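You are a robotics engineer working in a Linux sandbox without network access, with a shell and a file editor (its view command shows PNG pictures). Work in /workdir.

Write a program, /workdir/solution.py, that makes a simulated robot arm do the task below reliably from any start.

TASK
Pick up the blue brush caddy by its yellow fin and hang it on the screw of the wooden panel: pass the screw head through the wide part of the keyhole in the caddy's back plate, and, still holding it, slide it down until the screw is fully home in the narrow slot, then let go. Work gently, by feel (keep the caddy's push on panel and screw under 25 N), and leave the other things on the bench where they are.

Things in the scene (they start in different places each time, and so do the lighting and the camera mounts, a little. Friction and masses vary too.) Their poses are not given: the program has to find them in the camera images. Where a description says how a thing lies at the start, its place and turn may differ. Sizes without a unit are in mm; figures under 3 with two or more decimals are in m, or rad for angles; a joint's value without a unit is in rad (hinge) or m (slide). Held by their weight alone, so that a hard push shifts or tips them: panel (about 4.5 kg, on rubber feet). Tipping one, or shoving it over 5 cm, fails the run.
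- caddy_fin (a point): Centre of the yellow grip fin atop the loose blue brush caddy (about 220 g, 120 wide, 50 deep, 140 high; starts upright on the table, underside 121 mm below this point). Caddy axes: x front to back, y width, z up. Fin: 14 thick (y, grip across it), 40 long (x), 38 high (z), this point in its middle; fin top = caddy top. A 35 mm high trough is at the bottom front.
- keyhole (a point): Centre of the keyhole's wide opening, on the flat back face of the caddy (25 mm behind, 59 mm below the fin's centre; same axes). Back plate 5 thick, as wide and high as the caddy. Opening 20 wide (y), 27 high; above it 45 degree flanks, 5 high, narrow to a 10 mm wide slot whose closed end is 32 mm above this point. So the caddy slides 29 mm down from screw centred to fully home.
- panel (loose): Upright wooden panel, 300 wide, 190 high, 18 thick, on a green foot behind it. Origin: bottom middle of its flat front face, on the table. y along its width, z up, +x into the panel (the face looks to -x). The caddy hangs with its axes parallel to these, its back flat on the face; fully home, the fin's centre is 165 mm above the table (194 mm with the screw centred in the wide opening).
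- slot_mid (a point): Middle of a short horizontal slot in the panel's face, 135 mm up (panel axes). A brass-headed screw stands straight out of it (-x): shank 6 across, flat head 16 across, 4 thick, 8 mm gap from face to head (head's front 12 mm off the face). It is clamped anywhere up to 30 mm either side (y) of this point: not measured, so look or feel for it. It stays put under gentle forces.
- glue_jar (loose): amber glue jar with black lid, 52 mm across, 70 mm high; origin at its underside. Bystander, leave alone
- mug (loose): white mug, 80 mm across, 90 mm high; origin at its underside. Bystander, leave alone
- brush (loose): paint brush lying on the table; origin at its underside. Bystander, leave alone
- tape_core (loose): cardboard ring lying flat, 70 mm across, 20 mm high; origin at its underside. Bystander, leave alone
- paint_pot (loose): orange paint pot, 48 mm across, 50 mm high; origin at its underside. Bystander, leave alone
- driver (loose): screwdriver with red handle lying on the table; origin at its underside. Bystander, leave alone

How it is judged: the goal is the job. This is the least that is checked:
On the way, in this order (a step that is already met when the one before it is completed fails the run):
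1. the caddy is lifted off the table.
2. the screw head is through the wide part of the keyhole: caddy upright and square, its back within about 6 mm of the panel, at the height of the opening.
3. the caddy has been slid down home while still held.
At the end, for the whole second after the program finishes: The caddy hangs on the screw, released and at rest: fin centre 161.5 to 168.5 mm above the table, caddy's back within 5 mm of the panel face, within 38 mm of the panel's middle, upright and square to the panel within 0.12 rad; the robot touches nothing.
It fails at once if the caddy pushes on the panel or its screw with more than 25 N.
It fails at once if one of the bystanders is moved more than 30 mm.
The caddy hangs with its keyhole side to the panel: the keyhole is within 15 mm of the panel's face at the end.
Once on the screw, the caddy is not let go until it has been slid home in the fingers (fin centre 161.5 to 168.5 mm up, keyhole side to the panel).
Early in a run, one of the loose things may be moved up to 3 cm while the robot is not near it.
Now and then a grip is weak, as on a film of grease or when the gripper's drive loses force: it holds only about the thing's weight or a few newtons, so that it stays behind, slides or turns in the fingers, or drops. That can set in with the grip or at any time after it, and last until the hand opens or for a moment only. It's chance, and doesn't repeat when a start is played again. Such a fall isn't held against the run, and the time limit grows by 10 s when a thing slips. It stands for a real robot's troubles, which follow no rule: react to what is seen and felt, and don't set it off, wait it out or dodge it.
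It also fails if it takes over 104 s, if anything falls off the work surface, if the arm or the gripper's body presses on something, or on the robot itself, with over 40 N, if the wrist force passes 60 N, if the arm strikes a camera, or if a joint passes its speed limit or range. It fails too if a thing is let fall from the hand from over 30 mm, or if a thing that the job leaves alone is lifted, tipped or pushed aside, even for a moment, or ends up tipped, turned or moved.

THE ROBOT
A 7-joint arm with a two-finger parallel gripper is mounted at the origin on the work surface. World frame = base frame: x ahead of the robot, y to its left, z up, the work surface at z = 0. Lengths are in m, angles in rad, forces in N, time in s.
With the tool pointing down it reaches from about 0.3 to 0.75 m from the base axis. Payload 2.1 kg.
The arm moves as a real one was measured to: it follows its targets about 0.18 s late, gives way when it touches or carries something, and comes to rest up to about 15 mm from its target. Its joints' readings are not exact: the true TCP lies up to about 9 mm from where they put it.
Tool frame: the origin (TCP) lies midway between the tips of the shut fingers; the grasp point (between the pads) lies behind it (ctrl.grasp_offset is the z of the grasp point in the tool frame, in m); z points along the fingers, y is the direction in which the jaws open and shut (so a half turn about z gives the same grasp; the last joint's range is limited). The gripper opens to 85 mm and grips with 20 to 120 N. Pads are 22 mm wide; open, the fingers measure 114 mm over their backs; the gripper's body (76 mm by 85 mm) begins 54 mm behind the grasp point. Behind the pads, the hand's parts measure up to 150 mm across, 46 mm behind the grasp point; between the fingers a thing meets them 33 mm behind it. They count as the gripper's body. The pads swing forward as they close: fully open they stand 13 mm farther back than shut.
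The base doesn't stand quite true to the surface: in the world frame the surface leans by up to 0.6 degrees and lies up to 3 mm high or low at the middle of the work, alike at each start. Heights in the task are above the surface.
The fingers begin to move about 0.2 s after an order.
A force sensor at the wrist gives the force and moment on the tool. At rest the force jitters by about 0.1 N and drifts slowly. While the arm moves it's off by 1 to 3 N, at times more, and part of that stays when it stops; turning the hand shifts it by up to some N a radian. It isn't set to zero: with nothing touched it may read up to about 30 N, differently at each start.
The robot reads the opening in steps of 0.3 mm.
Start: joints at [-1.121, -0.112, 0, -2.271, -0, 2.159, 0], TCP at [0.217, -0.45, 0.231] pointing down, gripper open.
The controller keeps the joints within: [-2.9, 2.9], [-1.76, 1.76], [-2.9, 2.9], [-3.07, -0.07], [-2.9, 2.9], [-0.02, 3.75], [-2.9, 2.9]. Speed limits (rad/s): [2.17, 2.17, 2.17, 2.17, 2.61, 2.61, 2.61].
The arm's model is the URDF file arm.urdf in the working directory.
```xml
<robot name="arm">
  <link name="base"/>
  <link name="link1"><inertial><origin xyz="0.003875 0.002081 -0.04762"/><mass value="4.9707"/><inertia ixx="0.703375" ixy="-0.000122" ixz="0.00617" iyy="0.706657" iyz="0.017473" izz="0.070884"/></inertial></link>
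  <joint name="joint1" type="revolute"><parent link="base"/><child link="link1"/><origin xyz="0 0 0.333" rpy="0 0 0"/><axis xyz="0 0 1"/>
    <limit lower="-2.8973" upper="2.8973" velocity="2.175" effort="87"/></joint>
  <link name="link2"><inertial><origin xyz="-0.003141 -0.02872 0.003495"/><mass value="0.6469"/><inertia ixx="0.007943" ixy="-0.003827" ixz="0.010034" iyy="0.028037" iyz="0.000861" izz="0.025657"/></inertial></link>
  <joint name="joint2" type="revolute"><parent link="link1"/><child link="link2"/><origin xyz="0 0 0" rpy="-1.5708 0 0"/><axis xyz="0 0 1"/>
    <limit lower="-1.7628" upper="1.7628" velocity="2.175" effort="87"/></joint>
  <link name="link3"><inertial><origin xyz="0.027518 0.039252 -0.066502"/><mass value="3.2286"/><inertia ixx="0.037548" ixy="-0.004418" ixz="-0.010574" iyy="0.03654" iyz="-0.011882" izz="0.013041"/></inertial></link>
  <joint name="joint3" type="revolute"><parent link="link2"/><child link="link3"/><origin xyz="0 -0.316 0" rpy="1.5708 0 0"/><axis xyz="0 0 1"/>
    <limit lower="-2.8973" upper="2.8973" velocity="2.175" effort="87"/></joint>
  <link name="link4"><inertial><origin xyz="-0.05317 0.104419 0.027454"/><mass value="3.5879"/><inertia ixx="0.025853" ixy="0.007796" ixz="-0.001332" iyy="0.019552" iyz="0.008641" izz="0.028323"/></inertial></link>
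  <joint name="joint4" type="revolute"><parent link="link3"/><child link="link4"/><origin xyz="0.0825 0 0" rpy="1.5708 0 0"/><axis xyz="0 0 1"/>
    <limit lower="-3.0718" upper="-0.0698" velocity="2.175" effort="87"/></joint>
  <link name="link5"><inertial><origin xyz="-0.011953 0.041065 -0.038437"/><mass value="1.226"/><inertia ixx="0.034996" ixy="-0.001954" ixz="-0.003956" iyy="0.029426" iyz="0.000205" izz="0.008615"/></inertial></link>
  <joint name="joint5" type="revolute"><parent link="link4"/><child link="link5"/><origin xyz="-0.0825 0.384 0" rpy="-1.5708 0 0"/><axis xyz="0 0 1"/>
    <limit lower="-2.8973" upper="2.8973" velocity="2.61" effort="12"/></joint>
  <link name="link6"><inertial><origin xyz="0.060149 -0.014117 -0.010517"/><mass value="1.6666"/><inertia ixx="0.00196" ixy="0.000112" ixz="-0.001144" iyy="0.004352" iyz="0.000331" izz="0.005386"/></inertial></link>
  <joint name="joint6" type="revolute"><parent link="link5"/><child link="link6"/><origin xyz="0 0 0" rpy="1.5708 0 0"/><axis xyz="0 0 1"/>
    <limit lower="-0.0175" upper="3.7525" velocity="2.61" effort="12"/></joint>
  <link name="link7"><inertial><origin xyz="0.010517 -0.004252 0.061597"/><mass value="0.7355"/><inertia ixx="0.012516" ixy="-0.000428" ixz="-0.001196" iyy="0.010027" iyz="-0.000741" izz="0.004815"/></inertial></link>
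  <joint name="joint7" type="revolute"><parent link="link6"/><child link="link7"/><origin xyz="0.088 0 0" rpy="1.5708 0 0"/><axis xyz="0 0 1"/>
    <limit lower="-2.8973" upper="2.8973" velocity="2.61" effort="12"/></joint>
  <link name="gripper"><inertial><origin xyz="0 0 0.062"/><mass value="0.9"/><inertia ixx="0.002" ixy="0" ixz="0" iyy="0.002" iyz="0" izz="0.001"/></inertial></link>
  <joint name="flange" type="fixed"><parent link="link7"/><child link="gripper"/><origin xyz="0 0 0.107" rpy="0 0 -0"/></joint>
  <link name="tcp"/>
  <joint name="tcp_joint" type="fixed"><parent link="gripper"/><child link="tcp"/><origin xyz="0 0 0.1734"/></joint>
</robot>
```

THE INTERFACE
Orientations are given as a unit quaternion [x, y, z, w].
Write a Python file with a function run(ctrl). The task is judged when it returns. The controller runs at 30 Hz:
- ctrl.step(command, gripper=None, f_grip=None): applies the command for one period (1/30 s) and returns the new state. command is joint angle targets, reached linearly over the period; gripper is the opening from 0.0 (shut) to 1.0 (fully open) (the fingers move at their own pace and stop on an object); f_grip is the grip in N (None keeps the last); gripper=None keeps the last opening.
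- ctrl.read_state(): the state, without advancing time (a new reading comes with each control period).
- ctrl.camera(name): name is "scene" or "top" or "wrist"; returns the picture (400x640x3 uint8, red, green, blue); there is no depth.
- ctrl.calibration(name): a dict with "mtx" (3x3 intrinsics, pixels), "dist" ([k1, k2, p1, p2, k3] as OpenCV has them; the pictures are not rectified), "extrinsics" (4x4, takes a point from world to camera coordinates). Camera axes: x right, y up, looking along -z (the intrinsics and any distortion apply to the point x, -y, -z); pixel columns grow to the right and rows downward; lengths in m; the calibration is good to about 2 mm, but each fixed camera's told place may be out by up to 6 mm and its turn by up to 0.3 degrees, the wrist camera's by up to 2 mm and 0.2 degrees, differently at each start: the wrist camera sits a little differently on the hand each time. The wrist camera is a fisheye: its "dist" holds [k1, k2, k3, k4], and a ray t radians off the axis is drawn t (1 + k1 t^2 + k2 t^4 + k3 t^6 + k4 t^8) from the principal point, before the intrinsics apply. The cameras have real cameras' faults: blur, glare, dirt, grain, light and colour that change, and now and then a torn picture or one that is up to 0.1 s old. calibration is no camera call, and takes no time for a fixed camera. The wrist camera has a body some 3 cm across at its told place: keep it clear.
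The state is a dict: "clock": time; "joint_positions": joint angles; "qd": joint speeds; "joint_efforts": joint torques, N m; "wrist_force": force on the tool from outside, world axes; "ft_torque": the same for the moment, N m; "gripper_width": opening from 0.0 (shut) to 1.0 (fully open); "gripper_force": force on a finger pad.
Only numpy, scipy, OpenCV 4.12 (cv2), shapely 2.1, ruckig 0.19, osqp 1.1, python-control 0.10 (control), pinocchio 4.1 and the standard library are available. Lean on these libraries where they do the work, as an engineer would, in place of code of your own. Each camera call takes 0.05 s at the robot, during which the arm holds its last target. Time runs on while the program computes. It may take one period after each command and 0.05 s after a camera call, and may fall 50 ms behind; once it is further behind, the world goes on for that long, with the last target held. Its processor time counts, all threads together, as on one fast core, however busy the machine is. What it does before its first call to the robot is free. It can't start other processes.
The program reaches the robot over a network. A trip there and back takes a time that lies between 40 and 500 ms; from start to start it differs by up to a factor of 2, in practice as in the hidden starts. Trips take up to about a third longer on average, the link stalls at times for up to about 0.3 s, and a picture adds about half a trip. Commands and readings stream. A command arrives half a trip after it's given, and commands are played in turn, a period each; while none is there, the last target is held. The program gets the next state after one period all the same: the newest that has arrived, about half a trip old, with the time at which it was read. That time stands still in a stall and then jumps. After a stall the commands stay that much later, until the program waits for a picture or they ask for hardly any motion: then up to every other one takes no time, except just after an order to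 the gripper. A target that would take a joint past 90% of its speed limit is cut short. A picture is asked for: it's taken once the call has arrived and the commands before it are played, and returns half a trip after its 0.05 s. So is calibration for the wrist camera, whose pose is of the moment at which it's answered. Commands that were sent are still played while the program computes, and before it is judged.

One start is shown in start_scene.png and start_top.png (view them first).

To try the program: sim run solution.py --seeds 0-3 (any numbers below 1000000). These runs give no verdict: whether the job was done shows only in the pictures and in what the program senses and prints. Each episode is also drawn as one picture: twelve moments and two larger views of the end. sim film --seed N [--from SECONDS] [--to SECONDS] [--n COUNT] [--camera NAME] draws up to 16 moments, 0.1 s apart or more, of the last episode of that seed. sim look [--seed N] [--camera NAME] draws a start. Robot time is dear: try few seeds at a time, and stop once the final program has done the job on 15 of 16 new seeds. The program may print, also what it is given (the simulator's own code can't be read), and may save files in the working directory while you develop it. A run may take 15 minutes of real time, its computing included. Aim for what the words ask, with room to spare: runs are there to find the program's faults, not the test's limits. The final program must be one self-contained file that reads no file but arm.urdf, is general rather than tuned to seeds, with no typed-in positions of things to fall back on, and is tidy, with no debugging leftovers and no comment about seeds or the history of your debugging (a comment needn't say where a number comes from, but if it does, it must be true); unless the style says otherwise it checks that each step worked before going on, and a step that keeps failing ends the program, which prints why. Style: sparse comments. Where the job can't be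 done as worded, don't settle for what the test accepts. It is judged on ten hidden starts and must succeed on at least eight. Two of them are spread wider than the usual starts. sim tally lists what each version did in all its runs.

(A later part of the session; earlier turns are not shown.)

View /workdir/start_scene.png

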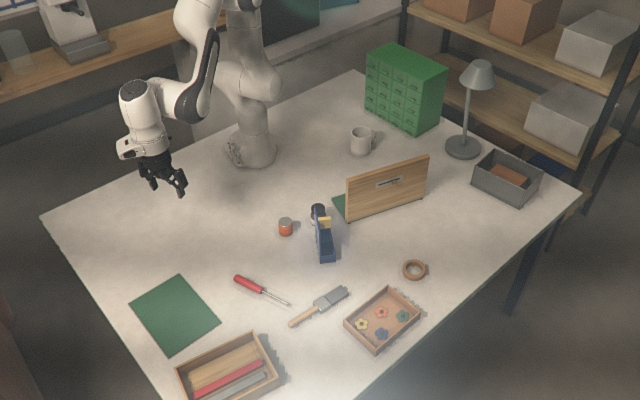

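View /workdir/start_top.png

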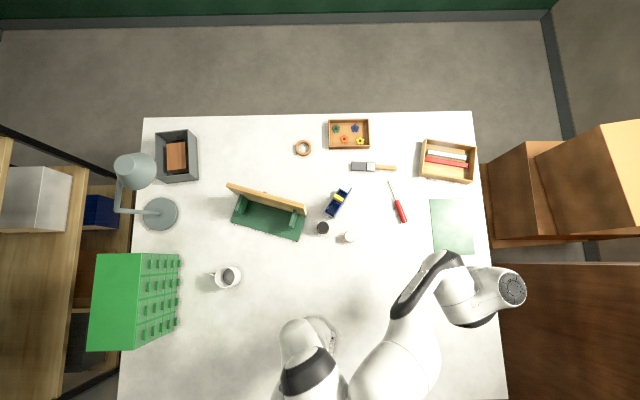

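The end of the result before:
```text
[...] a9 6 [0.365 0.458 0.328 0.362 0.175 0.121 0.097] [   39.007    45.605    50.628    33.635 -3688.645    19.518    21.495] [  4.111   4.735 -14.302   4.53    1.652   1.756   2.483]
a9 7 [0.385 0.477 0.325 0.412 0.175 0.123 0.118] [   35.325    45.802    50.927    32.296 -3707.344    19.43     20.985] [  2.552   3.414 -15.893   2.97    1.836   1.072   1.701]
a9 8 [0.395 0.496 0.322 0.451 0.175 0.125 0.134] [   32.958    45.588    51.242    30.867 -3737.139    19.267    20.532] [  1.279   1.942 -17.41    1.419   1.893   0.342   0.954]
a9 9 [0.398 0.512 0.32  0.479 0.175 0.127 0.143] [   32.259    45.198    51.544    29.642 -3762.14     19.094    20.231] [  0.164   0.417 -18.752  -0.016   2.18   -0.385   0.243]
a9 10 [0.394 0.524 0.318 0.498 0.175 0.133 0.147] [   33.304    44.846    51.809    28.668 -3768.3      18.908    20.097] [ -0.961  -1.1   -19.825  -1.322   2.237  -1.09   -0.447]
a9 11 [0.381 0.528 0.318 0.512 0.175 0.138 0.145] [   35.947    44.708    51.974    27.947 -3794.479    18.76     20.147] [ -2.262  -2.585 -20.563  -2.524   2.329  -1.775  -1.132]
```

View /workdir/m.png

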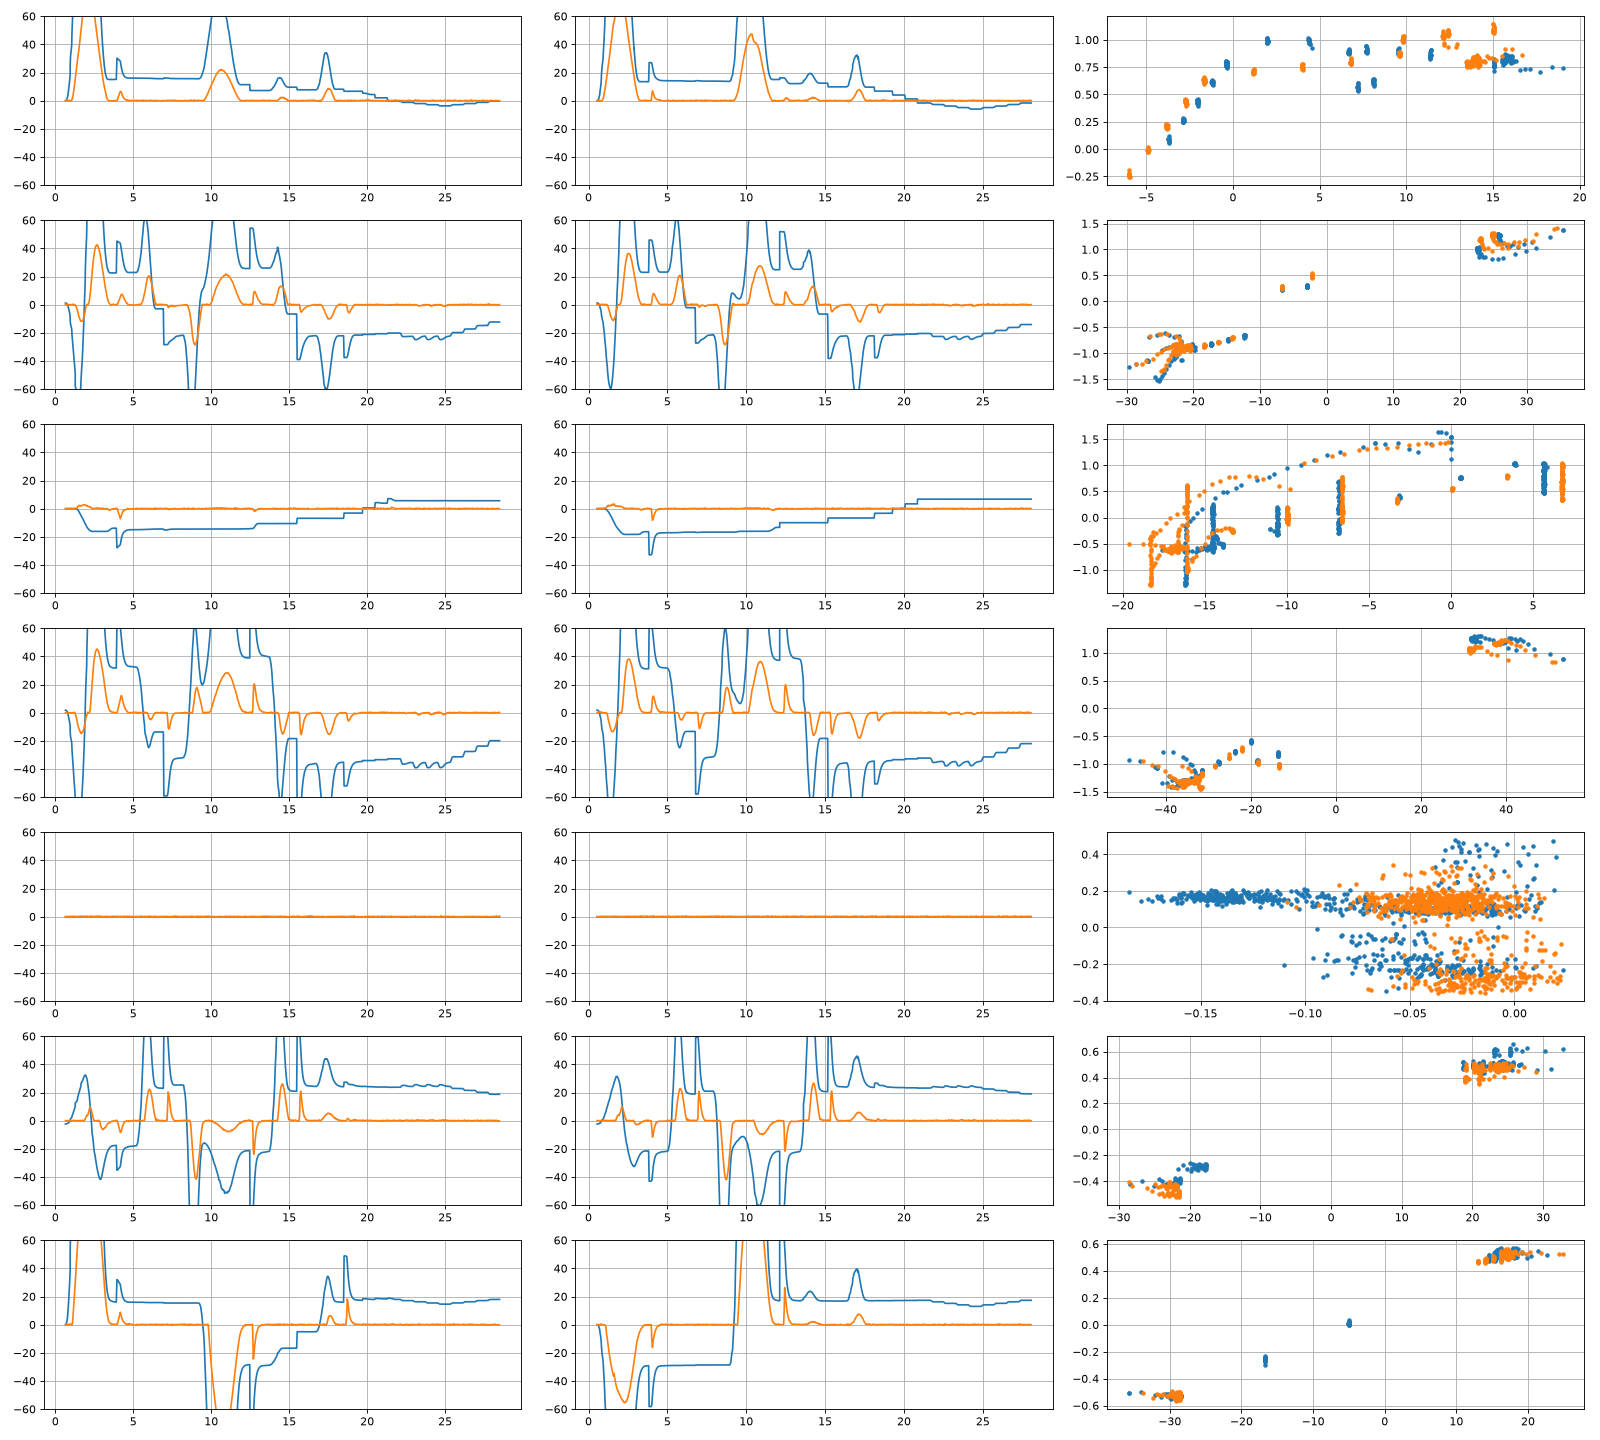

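```bash
cd /workdir; cat > id.py <<'E'
import pickle,numpy as np,pinocchio as pin,sys
import matplotlib; matplotlib.use('Agg'); import matplotlib.pyplot as plt
np.set_printoptions(precision=3,suppress=True,linewidth=170)
m=pin.buildModelFromUrdf('arm.urdf');d=m.createData()
fig,ax=plt.subplots(7,2,figsize=(20,16))
for c,f in enumerate(('a4','a9')):
  for fr in ('tcp','gripper'):
    L=pickle.load(open(f'd/{f}.pkl','rb'))['log']
    u=np.array([l[0]+l[1] for l in L]);q=np.array([l[2]['joint_positions'] for l in L]);t=np.array([l[2]['clock'] for l in L]);qd=np.array([l[2]['qd'] for l in L])
    tau=np.array([l[2]['joint_efforts']-pin.computeGeneralizedGravity(m,d,l[2]['joint_positions']) for l in L])
    rest=np.array([k>15 and np.ptp(u[k-12:k+1],axis=0).max()<1e-4 and np.abs(qd[k]).max()<.008 for k in range(len(u))])
    A=[];Js=[pin.computeFrameJacobian(m,d,x,m.getFrameId(fr),pin.LOCAL_WORLD_ALIGNED) for x in q]
    for k in np.where(rest)[0]:
        J=Js[k];e=u[k]-q[k]
        A.append(np.c_[np.diag(e),J[:3].T@J[:3]@e,J[3:].T@J[3:]@e,np.eye(7)])
    A=np.vstack(A);b=tau[rest].ravel();x=np.linalg.lstsq(A,b,rcond=None)[0];print(f,fr,x,(A@x-b).reshape(-1,7).std(0))
  for j in range(7):
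    ax[j,c].plot(t,tau[:,j]);ax[j,c].plot(t,np.clip(qd[:,j]*20,-1,1));ax[j,c].grid();ax[j,c].set_ylim(-2,2)
plt.tight_layout();plt.savefig('m.png',dpi=80)
E
python id.py
```

View /workdir/m.png

```text
a4 tcp [  46.395   44.337   42.253   24.374 1067.37    30.543   11.296  297.895   13.424    0.274    0.092    0.224   -0.171    0.043   -0.092    0.155] [0.056 0.061 0.041 0.103 0.048 0.074 0.015]
a4 gripper [ 40.299  29.298  49.616  25.358  25.267  24.354  10.075 386.356  14.798   0.2     0.028   0.177  -0.071   0.003  -0.014   0.157] [0.026 0.026 0.025 0.032 0.017 0.017 0.015]
a9 tcp [ 56.637  46.388  35.648  22.477 153.728  33.878  15.296 326.286   8.834   0.131   0.068   0.124  -0.121  -0.039  -0.06    0.147] [0.03  0.042 0.029 0.079 0.035 0.068 0.016]
a9 gripper [ 41.426  28.43   48.653  25.068  -5.224  24.731   9.88  396.371  15.07    0.156   0.035   0.143  -0.064  -0.     -0.02    0.154] [0.02  0.033 0.019 0.029 0.017 0.015 0.016]
```

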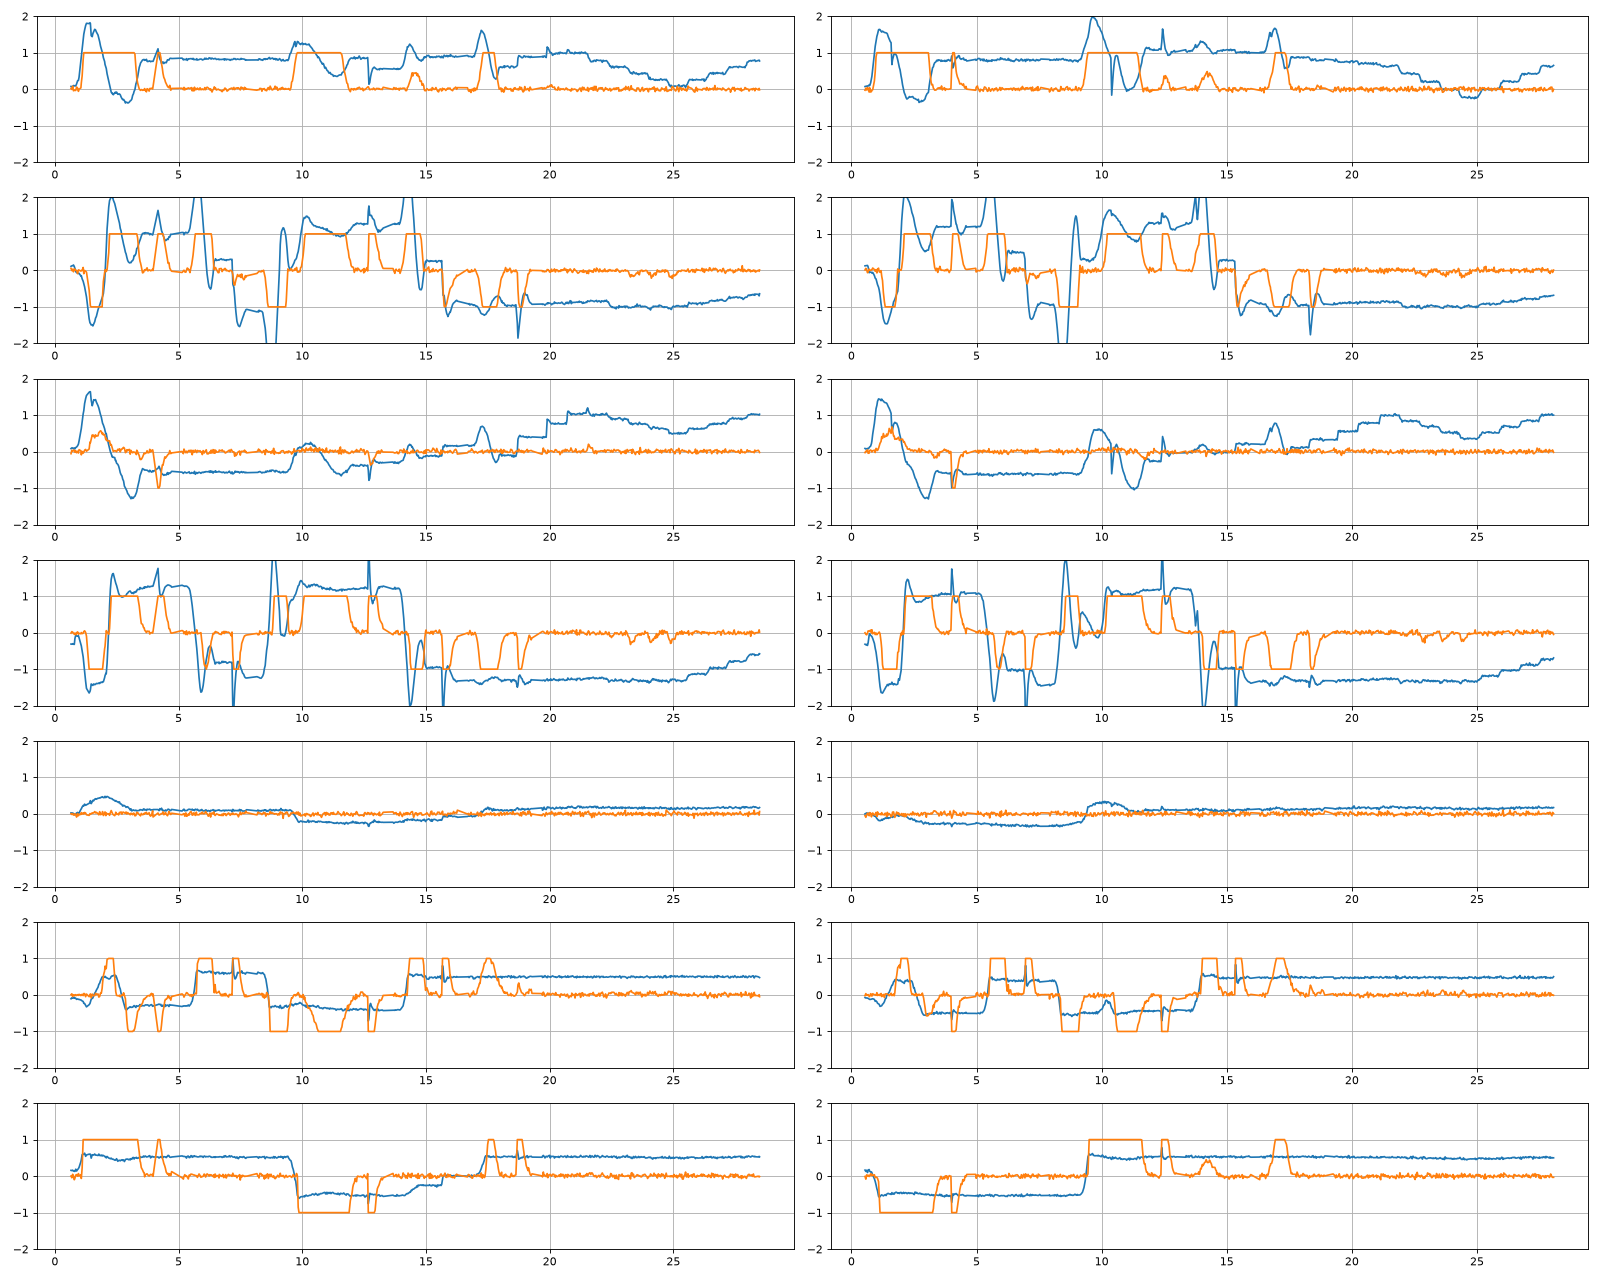

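```bash
cd /workdir; python -c "
import pickle,cv2,numpy as np
a=[[p[1][...,::-1] for p in pickle.load(open(f'd/a{i}.pkl','rb'))['pics']] for i in (4,9)]
z=lambda im:cv2.resize(im,None,fx=3.5,fy=3.5,interpolation=cv2.INTER_CUBIC)
cv2.imwrite('m.png',np.hstack([np.vstack([z(x[1][150:280,180:430]),z(x[3][50:150,180:430]),z(x[4][110:200,180:430])]) for x in a]))"
```

View /workdir/m.png

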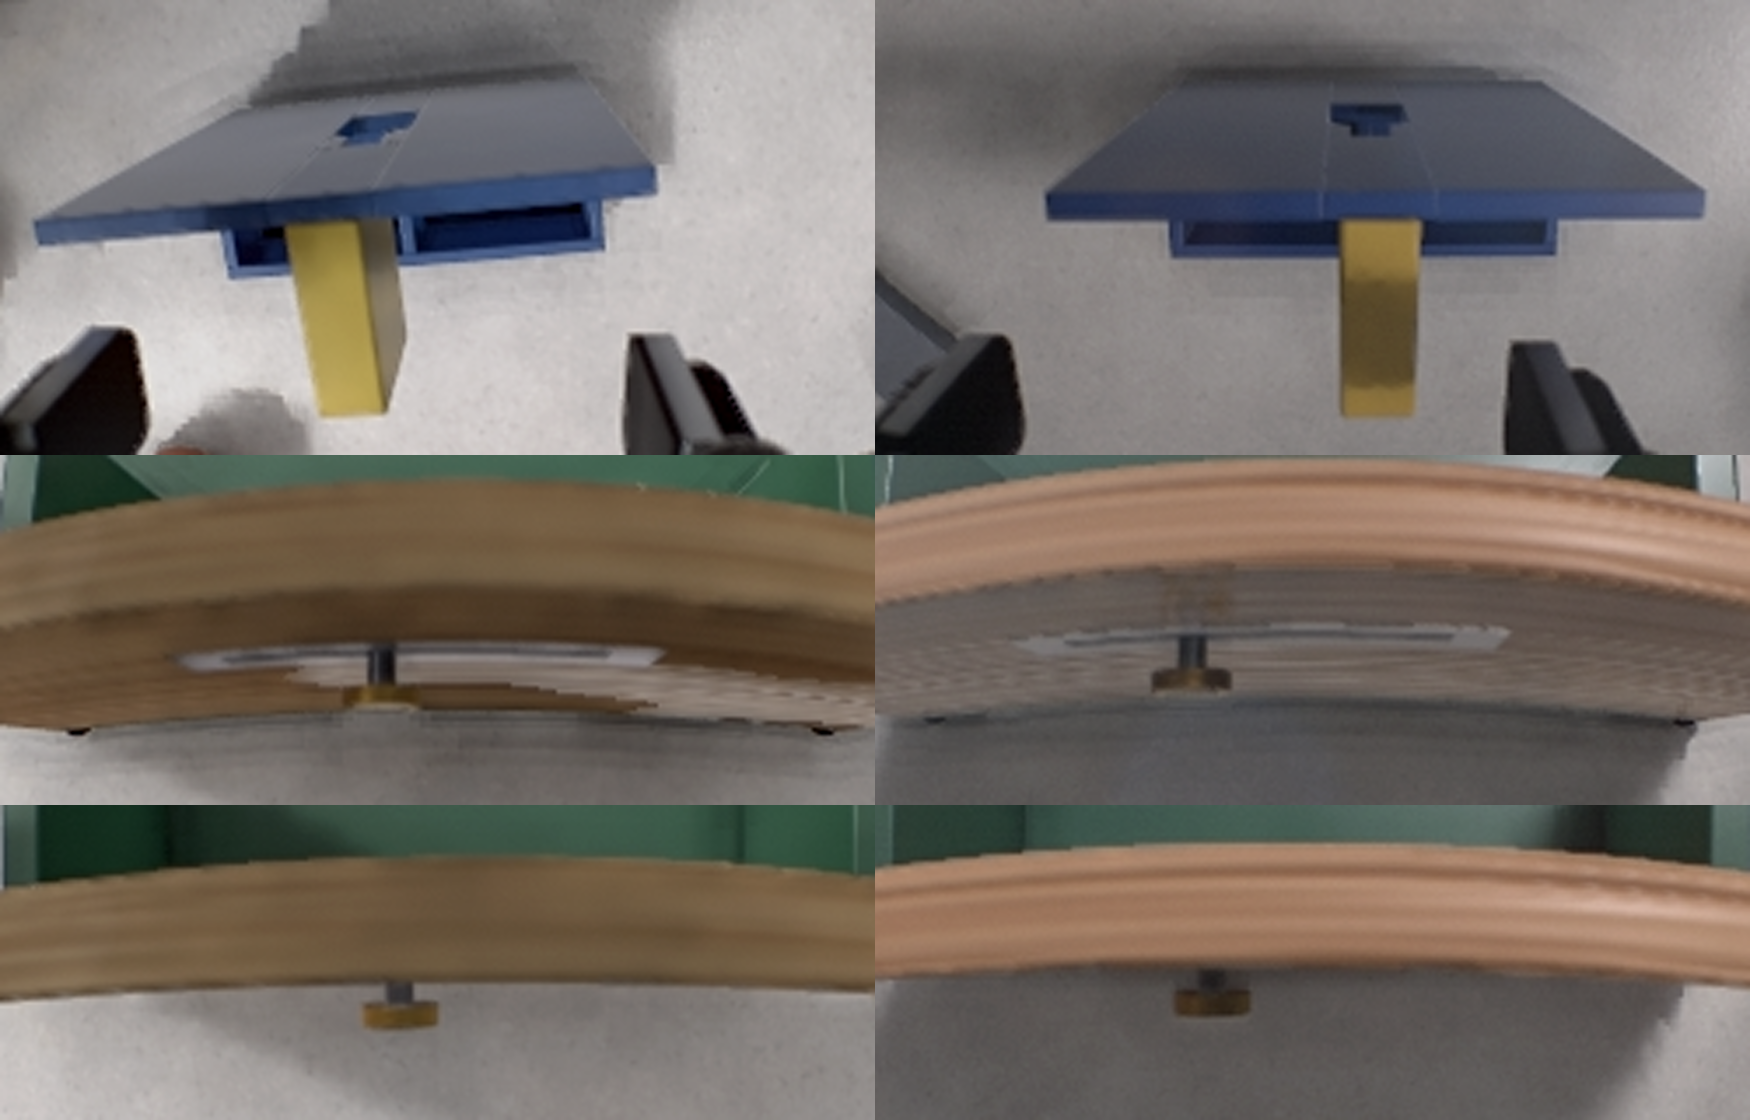

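```bash
cd /workdir; cat > vision.py <<'E'
"""Hang the brush caddy on the panel's screw.

The hand grips the fin from above with its camera over the caddy's back, so that one picture shows
both the caddy and the screw. Hand axes equal the held caddy's: x to the back, z up.
"""
from collections import deque

import cv2
import numpy as np
import pinocchio as pin
from numpy.linalg import inv, norm
from scipy.spatial.transform import Rotation

cv2.setNumThreads(1)

MM = 1e-3
DT = 1 / 30
BENCH = np.array([[0.15, -0.55], [0.90, 0.60]])
FIN_STANDING = 121 * MM
FIN_ENTERING = 194 * MM
FIN_HOME = 165 * MM
KEYHOLE = np.array([25, 0, -59]) * MM
SCREW_HEIGHT = 135 * MM


# Geometry

def pose(xyz=(0, 0, 0), yaw=0.0, pitch=0.0, roll=0.0):
    T = np.eye(4)
    T[:3, :3] = Rotation.from_euler("ZYX", [yaw, pitch, roll]).as_matrix()
    T[:3, 3] = xyz
    return T


def angles(T):
    return Rotation.from_matrix(T[:3, :3]).as_euler("ZYX")


def nudge(d):
    d = np.asarray(d, float)
    T = np.broadcast_to(np.eye(4), d.shape[:-1] + (4, 4)).copy()
    T[..., :3, :3] = Rotation.from_rotvec(d[..., 3:]).as_matrix()
    T[..., :3, 3] = d[..., :3]
    return T


def difference(A, B):
    D = inv(A) @ B
    return np.r_[D[:3, 3], pin.log3(D[:3, :3])]


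def apply(T, points):
    shift = T[:3, 3] if T.ndim == 2 else T[:, None, :3, 3]
    return np.asarray(points) @ np.swapaxes(T[..., :3, :3], -1, -2) + shift


def lattice(*axes):
    return np.stack(np.meshgrid(*axes, indexing="ij"), -1).reshape(-1, len(axes)).astype(float)


def ramp(v, low, high):
    return np.clip((v - low) / (high - low), 0, 1)


# Pictures

def sample(image, uv):
    flat = uv.reshape(-1, 2)
    grid = np.zeros((-(-len(flat) // 1024) * 1024, 2), np.float32)
    grid[:len(flat)] = flat
    out = cv2.remap(image, grid.reshape(-1, 1024, 2), None, cv2.INTER_LINEAR)
    return out.reshape((-1,) + image.shape[2:])[:len(flat)].reshape(uv.shape[:-1] + image.shape[2:])


class View:
    def __init__(self, image, calibration, extrinsics=None):
        self.K = np.array(calibration["mtx"])
        self.dist = np.array(calibration["dist"])
        if extrinsics is None:
            extrinsics = np.array(calibration["extrinsics"])
        self.E = np.diag([1.0, -1, -1, 1]) @ extrinsics
        self.eye = inv(self.E)[:3, 3]
        self.image = cv2.GaussianBlur(image.astype(np.float32), (0, 0), 0.7)
        self.balanced = self.image / self.table_colour()
        r, g, b = np.moveaxis(np.log(self.balanced + 0.06), -1, 0)
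        self.colours = {
            "blue": ramp(b - np.maximum(g, r - 0.1), 0.04, 0.25),
            "yellow": ramp(g - b, 0.2, 0.5) * ramp(g - b - 1.5 * (r - g), 0.0, 0.25),
            "wood": ramp(r - b, 0.12, 0.35) * ramp(r - g, 0.0, 0.08),
            "green": ramp(g - np.maximum(r, b - 0.05), 0.03, 0.15),
        }
        r, g, b = np.moveaxis(self.balanced, -1, 0)
        self.opponent = np.dstack([(r + g + b) / 3, 1.5 * (r - g), 1.5 * (g - b)])

    def table_colour(self):
        grid = lattice(np.linspace(0.25, 0.8, 30), np.linspace(-0.4, 0.4, 30), [0])
        seen = sample(self.image, self.project(grid))
        seen = seen[seen.min(1) > 0.5 * np.percentile(seen.min(1), 85)]
        unclipped = seen[seen.max(1) < 245]
        if len(unclipped) > 30:
            return np.median(unclipped, 0)
        return np.full(3, max(self.image.mean(), 1), np.float32)

    def project(self, points):
        x, y, z = np.moveaxis(apply(self.E, np.reshape(points, (-1, 3))), -1, 0)
        k = self.dist
        if len(k) == 4:
            r = np.hypot(x, y) + 1e-12
            t = np.minimum(np.arctan2(r, z), 1.7)
            s = t * np.polyval([k[3], k[2], k[1], k[0], 1], t * t) / r
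            u, v = x * s, y * s
        else:
            x, y = x / z, y / z
            r2 = x * x + y * y
            s = np.polyval([k[4], k[1], k[0], 1], r2)
            u = x * s + 2 * k[2] * x * y + k[3] * (r2 + 2 * x * x)
            v = y * s + 2 * k[3] * x * y + k[2] * (r2 + 2 * y * y)
        uv = np.stack([u, v], -1) * np.diag(self.K)[:2] + self.K[:2, 2]
        return uv.reshape(np.shape(points)[:-1] + (2,))


# Models, in mm. The caddy's origin is the fin's centre, the panel's the bottom middle of its face.

class Shape:
    """boxes hide things, edges are (start, end), patches are (colour, points, weight)."""

    def __init__(self, boxes, edges=(), patches=()):
        self.boxes = np.array(boxes) * MM
        self.patches = [(colour, points * MM, weight) for colour, points, weight in patches]
        points, tangents = [], []
        for a, b in np.array(edges, float):
            length = norm(b - a)
            margin = min(0.3, 2.5 / length)
            along = np.linspace(margin, 1 - margin, int(np.clip(length / 3, 5, 40)))
            points += [a + (b - a) * t for t in along]
            tangents += [(b - a) / length] * len(along)
        self.points, self.tangents = np.array(points) * MM, np.array(tangents)

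    def hides(self, T, eye, points):
        eye, points = apply(inv(T), eye), apply(inv(T), points)
        faces = self.boxes + np.array([[0.1], [-0.1]]) * MM
        t = (faces[:, :, None] - eye) / (points - eye + 1e-12)
        near, far = t.min(1).max(-1), t.max(1).min(-1)
        return ((near < far) & (near < 1) & (far > 0)).any(0)


def outline(xs, ys, z):
    return ([((x, ys[0], z), (x, ys[1], z)) for x in xs]
            + [((xs[0], y, z), (xs[1], y, z)) for y in ys])


CADDY = Shape(
    boxes=[((20, -60, -121), (25, 60, 19)), ((-20, -7, -19), (20, 7, 19)),
           ((-25, -60, -121), (20, 60, -86))],
    edges=outline((20, 25), (-60, 60), 19) + outline((-20, 20), (-7, 7), 19)
    + [((25, y, -121), (25, y, 19)) for y in (-60, 60)]
    + [((25, -60, -121), (25, 60, -121)), ((25, -10, -72.5), (25, 10, -72.5))]
    + [((25, y, -72.5), (25, y, -45.5)) for y in (-10, 10)],
    patches=[("blue", lattice([22.5], np.linspace(-58, 58, 14), [19]), 0.5),
             ("blue", lattice([16, 22.5], [-64, 64], [19]), -0.15),
             ("blue", lattice([16], [-57, -52, 52, 57], [19]), -0.15),
             ("yellow", lattice([-17, -5, 7, 13, 18], [-5, 0, 5], [19]), 0.5),
             ("yellow", lattice([-23, 23], [-4, 4], [19]), -0.15)])
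PANEL = Shape(
    boxes=[((0, -150, 0), (18, 150, 190))],
    edges=outline((0, 18), (-150, 150), 190)
    + [((0, y, 60), (0, y, 190)) for y in (-150, 150)],
    patches=[("wood", lattice([2, 9, 16], np.linspace(-147, 147, 13), [190]), 1.0),
             ("wood", lattice([21], np.linspace(-140, 140, 13), [190]), -0.5),
             ("wood", lattice([4, 9, 14], [-155, 155], [190]), -0.2)])
FINGERS = Shape(boxes=[((-14, -25, -20), (14, 25, 22)), ((-21, -60, 22), (21, 60, 60))])

BOTH = ("top", "scene")
CADDY_FROM_AFAR = [
    ("blue", lattice([22], [-57, -40, -25, 25, 40, 57], [15, 55, 95, 132]) * MM, 0.4, BOTH),
    ("blue", lattice([-22, 0], [-57, -30, 0, 30, 57], [15, 30]) * MM, 0.3, BOTH),
    ("yellow", lattice([-15, -5, 5, 12], [-3, 3], [132]) * MM, 0.3, BOTH)]
PANEL_FROM_AFAR = [
    ("wood", lattice([4, 14], np.linspace(-145, 145, 11), [185]) * MM, 0.35, BOTH),
    ("wood", lattice([2], np.linspace(-145, 145, 7), [15, 95, 170]) * MM, 0.35, ["scene"]),
    ("green", lattice([60, 95, 128], np.linspace(-143, 143, 7), [15]) * MM, 0.3, ["top"])]


# Perception

def search_bench(views, parts):
    """Score and pose of the best match to coloured points, over all places and turns."""
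    cell, pad = 5 * MM, 45
    xs, ys = (np.arange(low - pad * cell, high + pad * cell, cell) for low, high in BENCH.T)
    layers = []
    for colour, points, weight, cameras in parts:
        for z in np.unique(points[:, 2]):
            plane = lattice(xs, ys, [z]).reshape(len(xs), len(ys), 3)
            seen = [sample(views[c].colours[colour], views[c].project(plane)) for c in cameras]
            layer = (np.mean(seen, 0) + np.min(seen, 0)) * (weight / len(points) / 2)
            layers.append((layer, points[points[:, 2] == z]))
    best = (-np.inf, None)
    for yaw in np.radians(np.arange(0, 360, 5)):
        score = np.zeros((len(xs) - 2 * pad, len(ys) - 2 * pad), np.float32)
        turn = pose(yaw=yaw)
        for layer, points in layers:
            for i, j in np.rint(apply(turn, points)[:, :2] / cell).astype(int) + pad:
                score += layer[i:i + score.shape[0], j:j + score.shape[1]]
        i, j = np.unravel_index(score.argmax(), score.shape)
        if score[i, j] > best[0]:
            best = (score[i, j], pose([xs[i + pad], ys[j + pad], 0], yaw))
    return best


def colour_score(view, shape, T):
    return sum(weight * sample(view.colours[colour], view.project(apply(T, points))).mean(-1)
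               for colour, points, weight in shape.patches)


def find_edges(view, shape, T, reach, screens):
    """Visible model points, their image normals, and offset and strength of the nearest edges."""
    world = apply(T, shape.points)
    uv = view.project(world)
    along = view.project(apply(T, shape.points + shape.tangents * MM)) - uv
    keep = ((uv > 8) & (uv < np.array(view.image.shape[1::-1]) - 8)).all(1)
    keep &= norm(along, axis=1) > 0.1
    for screen, where in [(shape, T), *screens]:
        keep &= ~screen.hides(where, view.eye, world)
    uv, along = uv[keep], along[keep] / norm(along[keep], axis=1, keepdims=True)
    normal = along[:, ::-1] * [1, -1]
    steps = np.arange(-reach - 1, reach + 1.01, 0.5)
    line = uv[:, None] + steps[:, None] * normal[:, None]
    profile = np.mean([sample(view.opponent, line + s * along[:, None]) for s in (-1, 0, 1)], 0)
    slope = norm(profile[:, 2:] - profile[:, :-2], axis=2)
    slope /= profile[..., 0].mean(1, keepdims=True) + 0.15
    before, here, after, steps = slope[:, :-2], slope[:, 1:-1], slope[:, 2:], steps[2:-2]
    peaks = np.where((here >= before) & (here > after), here, 0)
    pick = np.arange(len(uv)), (np.sqrt(peaks) * np.exp(-(steps / reach) ** 2)).argmax(1)
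    bend = np.minimum(before[pick] - 2 * here[pick] + after[pick], -1e-6)
    offset = steps[pick[1]] + 0.5 * np.clip(0.5 * (before[pick] - after[pick]) / bend, -1, 1)
    return shape.points[keep], normal, offset, ramp(peaks[pick], 0.015, 0.08)


def fit_edges(view, shape, T, prior, spread, screens):
    """Robust Gauss-Newton fit; returns the share of the outline that agrees, and the pose."""
    stiffness = np.diag(1 / np.asarray(spread) ** 2)
    probes = nudge(np.vstack([np.zeros(6), 1e-5 * np.eye(6)]))
    for reach in (6, 4, 3, 2, 2):
        points, normal, offset, strength = find_edges(view, shape, T, reach, screens)
        if len(points) < 30:
            return 0.0, T
        uv = view.project(apply(T @ probes, points))
        J = ((uv[1:] - uv[0]) * normal).sum(-1).T / 1e-5
        step, drift = np.zeros(6), difference(prior, T)
        for scale in (reach, 0.5 * reach, 0.3 * reach, 0.25 * reach):
            weighted = J.T * (strength / (1 + ((offset - J @ step) / scale) ** 2))
            step = np.linalg.solve(weighted @ J + stiffness, weighted @ offset - stiffness @ drift)
        T = T @ nudge(step)
    return np.mean(strength * np.exp(-(offset - J @ step) ** 2)), T


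def locate(view, shape, guess, trials, spread, screens=()):
    """Try the nudges in trials by colour, fit the best few by their edges; returns quality, pose."""
    poses = guess @ nudge(trials)
    scores = colour_score(view, shape, poses)
    fits = []
    for _ in range(min(4, len(poses))):
        best = scores.argmax()
        share, T = fit_edges(view, shape, poses[best], poses[best], spread, screens)
        fits.append((share * ramp(colour_score(view, shape, T), 0.0, 0.5), T))
        scores[norm((trials - trials[best]) * [1, 1, 1, 0.08, 0.08, 0.08], axis=1) < 3.5 * MM] = -9
    return max(fits, key=lambda fit: fit[0])


def span(limit, step):
    return np.arange(-limit, limit + step / 2, step)


def locate_standing_caddy(view, guess, reach):
    trials = lattice(span(reach, 2 * MM), span(reach, 3 * MM), [0], [0], [0], span(0.3, 0.05))
    return locate(view, CADDY, guess, trials, [0.02, 0.02, 0.005, 0.01, 0.01, 0.3])


def locate_panel(view, guess, reach, screens=()):
    trials = lattice(span(reach, 3 * MM), span(reach, 5 * MM), [0], [0], [0], span(5 * reach, 0.025))
    return locate(view, PANEL, guess, trials, [0.02, 0.02, 0.005, 0.004, 0.004, 0.3], screens)


def find_screw(view, panel):
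    """Contrast and place (along the panel) of the brass head, seen from above."""
    xs, ys = np.arange(-15, -4.9, 0.5), span(46, 0.25)
    plane = lattice(xs, ys, [SCREW_HEIGHT / MM + 2]).reshape(len(xs), len(ys), 3) * MM
    r, g, b = np.moveaxis(sample(view.balanced, view.project(apply(panel, plane))), -1, 0)
    brass = (r - b) / (np.median(g) + 0.1)
    head = np.abs(span(12, 0.25)) <= 8
    kernel = np.tile(np.where(head, 1 / head.sum(), -1 / (~head).sum()), (7, 1)) / 7
    match = cv2.matchTemplate(brass.astype(np.float32), kernel.astype(np.float32), cv2.TM_CCORR)
    i, j = np.unravel_index(match.argmax(), match.shape)
    return match[i, j], ys[j + len(head) // 2] * MM, brass
E
cat > viz.py <<'E'
from vision import *
import pickle,time
np.set_printoptions(precision=1,suppress=True,linewidth=170)
def draw(im,v,items,s=2):
    im=cv2.resize(im[...,::-1],None,fx=s,fy=s,interpolation=cv2.INTER_CUBIC)
    for sh,T in items:
        w=apply(T,sh.points);k=~sh.hides(T,v.eye,w)
        for p in (v.project(w[k])+.5)*s-.5: cv2.circle(im,tuple(np.int32(p*16)),12,(0,0,255),-1,cv2.LINE_AA,4)
    return im
def fmt(T): return f'{T[:3,3]*1e3} {angles(T)*1e3}'
E
cat > t3.py <<'E'
from viz import *
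o=[]
for f in ('a4','a9'):
    D=pickle.load(open(f'd/{f}.pkl','rb'));col=[]
    for l,im,c,s in D['pics']:
        t=time.process_time();v=View(im,c)
        if l[0]=='c':
            q,T=locate_standing_caddy(v,D['C']@pose([0,0,.121]),.03);sh=CADDY;x=''
        else:
            q,T=locate_panel(v,D['P'],.03);sh=PANEL;x=find_screw(v,T)[:2]
        print(f,l,round(q,2),fmt(T),x,round(time.process_time()-t,2));col.append(draw(im,v,[(sh,T)])[80:560,160:1080])
    o.append(np.vstack([col[i] for i in (0,1,3,4)]))
cv2.imwrite('m.png',np.hstack(o))
E
OMP_NUM_THREADS=1 python t3.py
```

View /workdir/m.png

```text
a4 c230 0.84 [584.8 -69.4 125. ] [1048.    18.9  -13.3]  0.07
a4 c170 0.78 [584.9 -67.6 125.1] [1050.1   18.2  -12. ]  0.06
a4 p110_260 0.77 [601.1 179.6   1.9] [2351.8   12.5    0.2] (np.float32(0.06297463), np.float64(0.00725)) 0.04
a4 p100 0.71 [600.4 180.9   1.6] [2354.3   14.1    0.6] (np.float32(0.075796306), np.float64(0.005)) 0.04
a4 p65 0.83 [596.2 180.9   5.7] [2356.3   -0.     0.5] (np.float32(0.29501706), np.float64(0.001)) 0.04
a9 c230 0.76 [551.8 -92.5 127.2] [-2535.     -8.4    16.7]  0.06
a9 c170 0.8 [551.9 -91.  127.8] [-2532.3    -6.4    14.9]  0.05
a9 p110_260 0.74 [506.1 306.4   2.3] [2769.1    8.7    0.5] (np.float32(0.12097623), np.float64(0.01225)) 0.04
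a9 p100 0.73 [505.2 307.4   2.3] [2771.7    9.6    1.2] (np.float32(0.094031185), np.float64(0.012)) 0.04
a9 p65 0.79 [503.7 308.6   2.6] [2773.4    0.1   -0.3] (np.float32(0.20181061), np.float64(0.012)) 0.04
```

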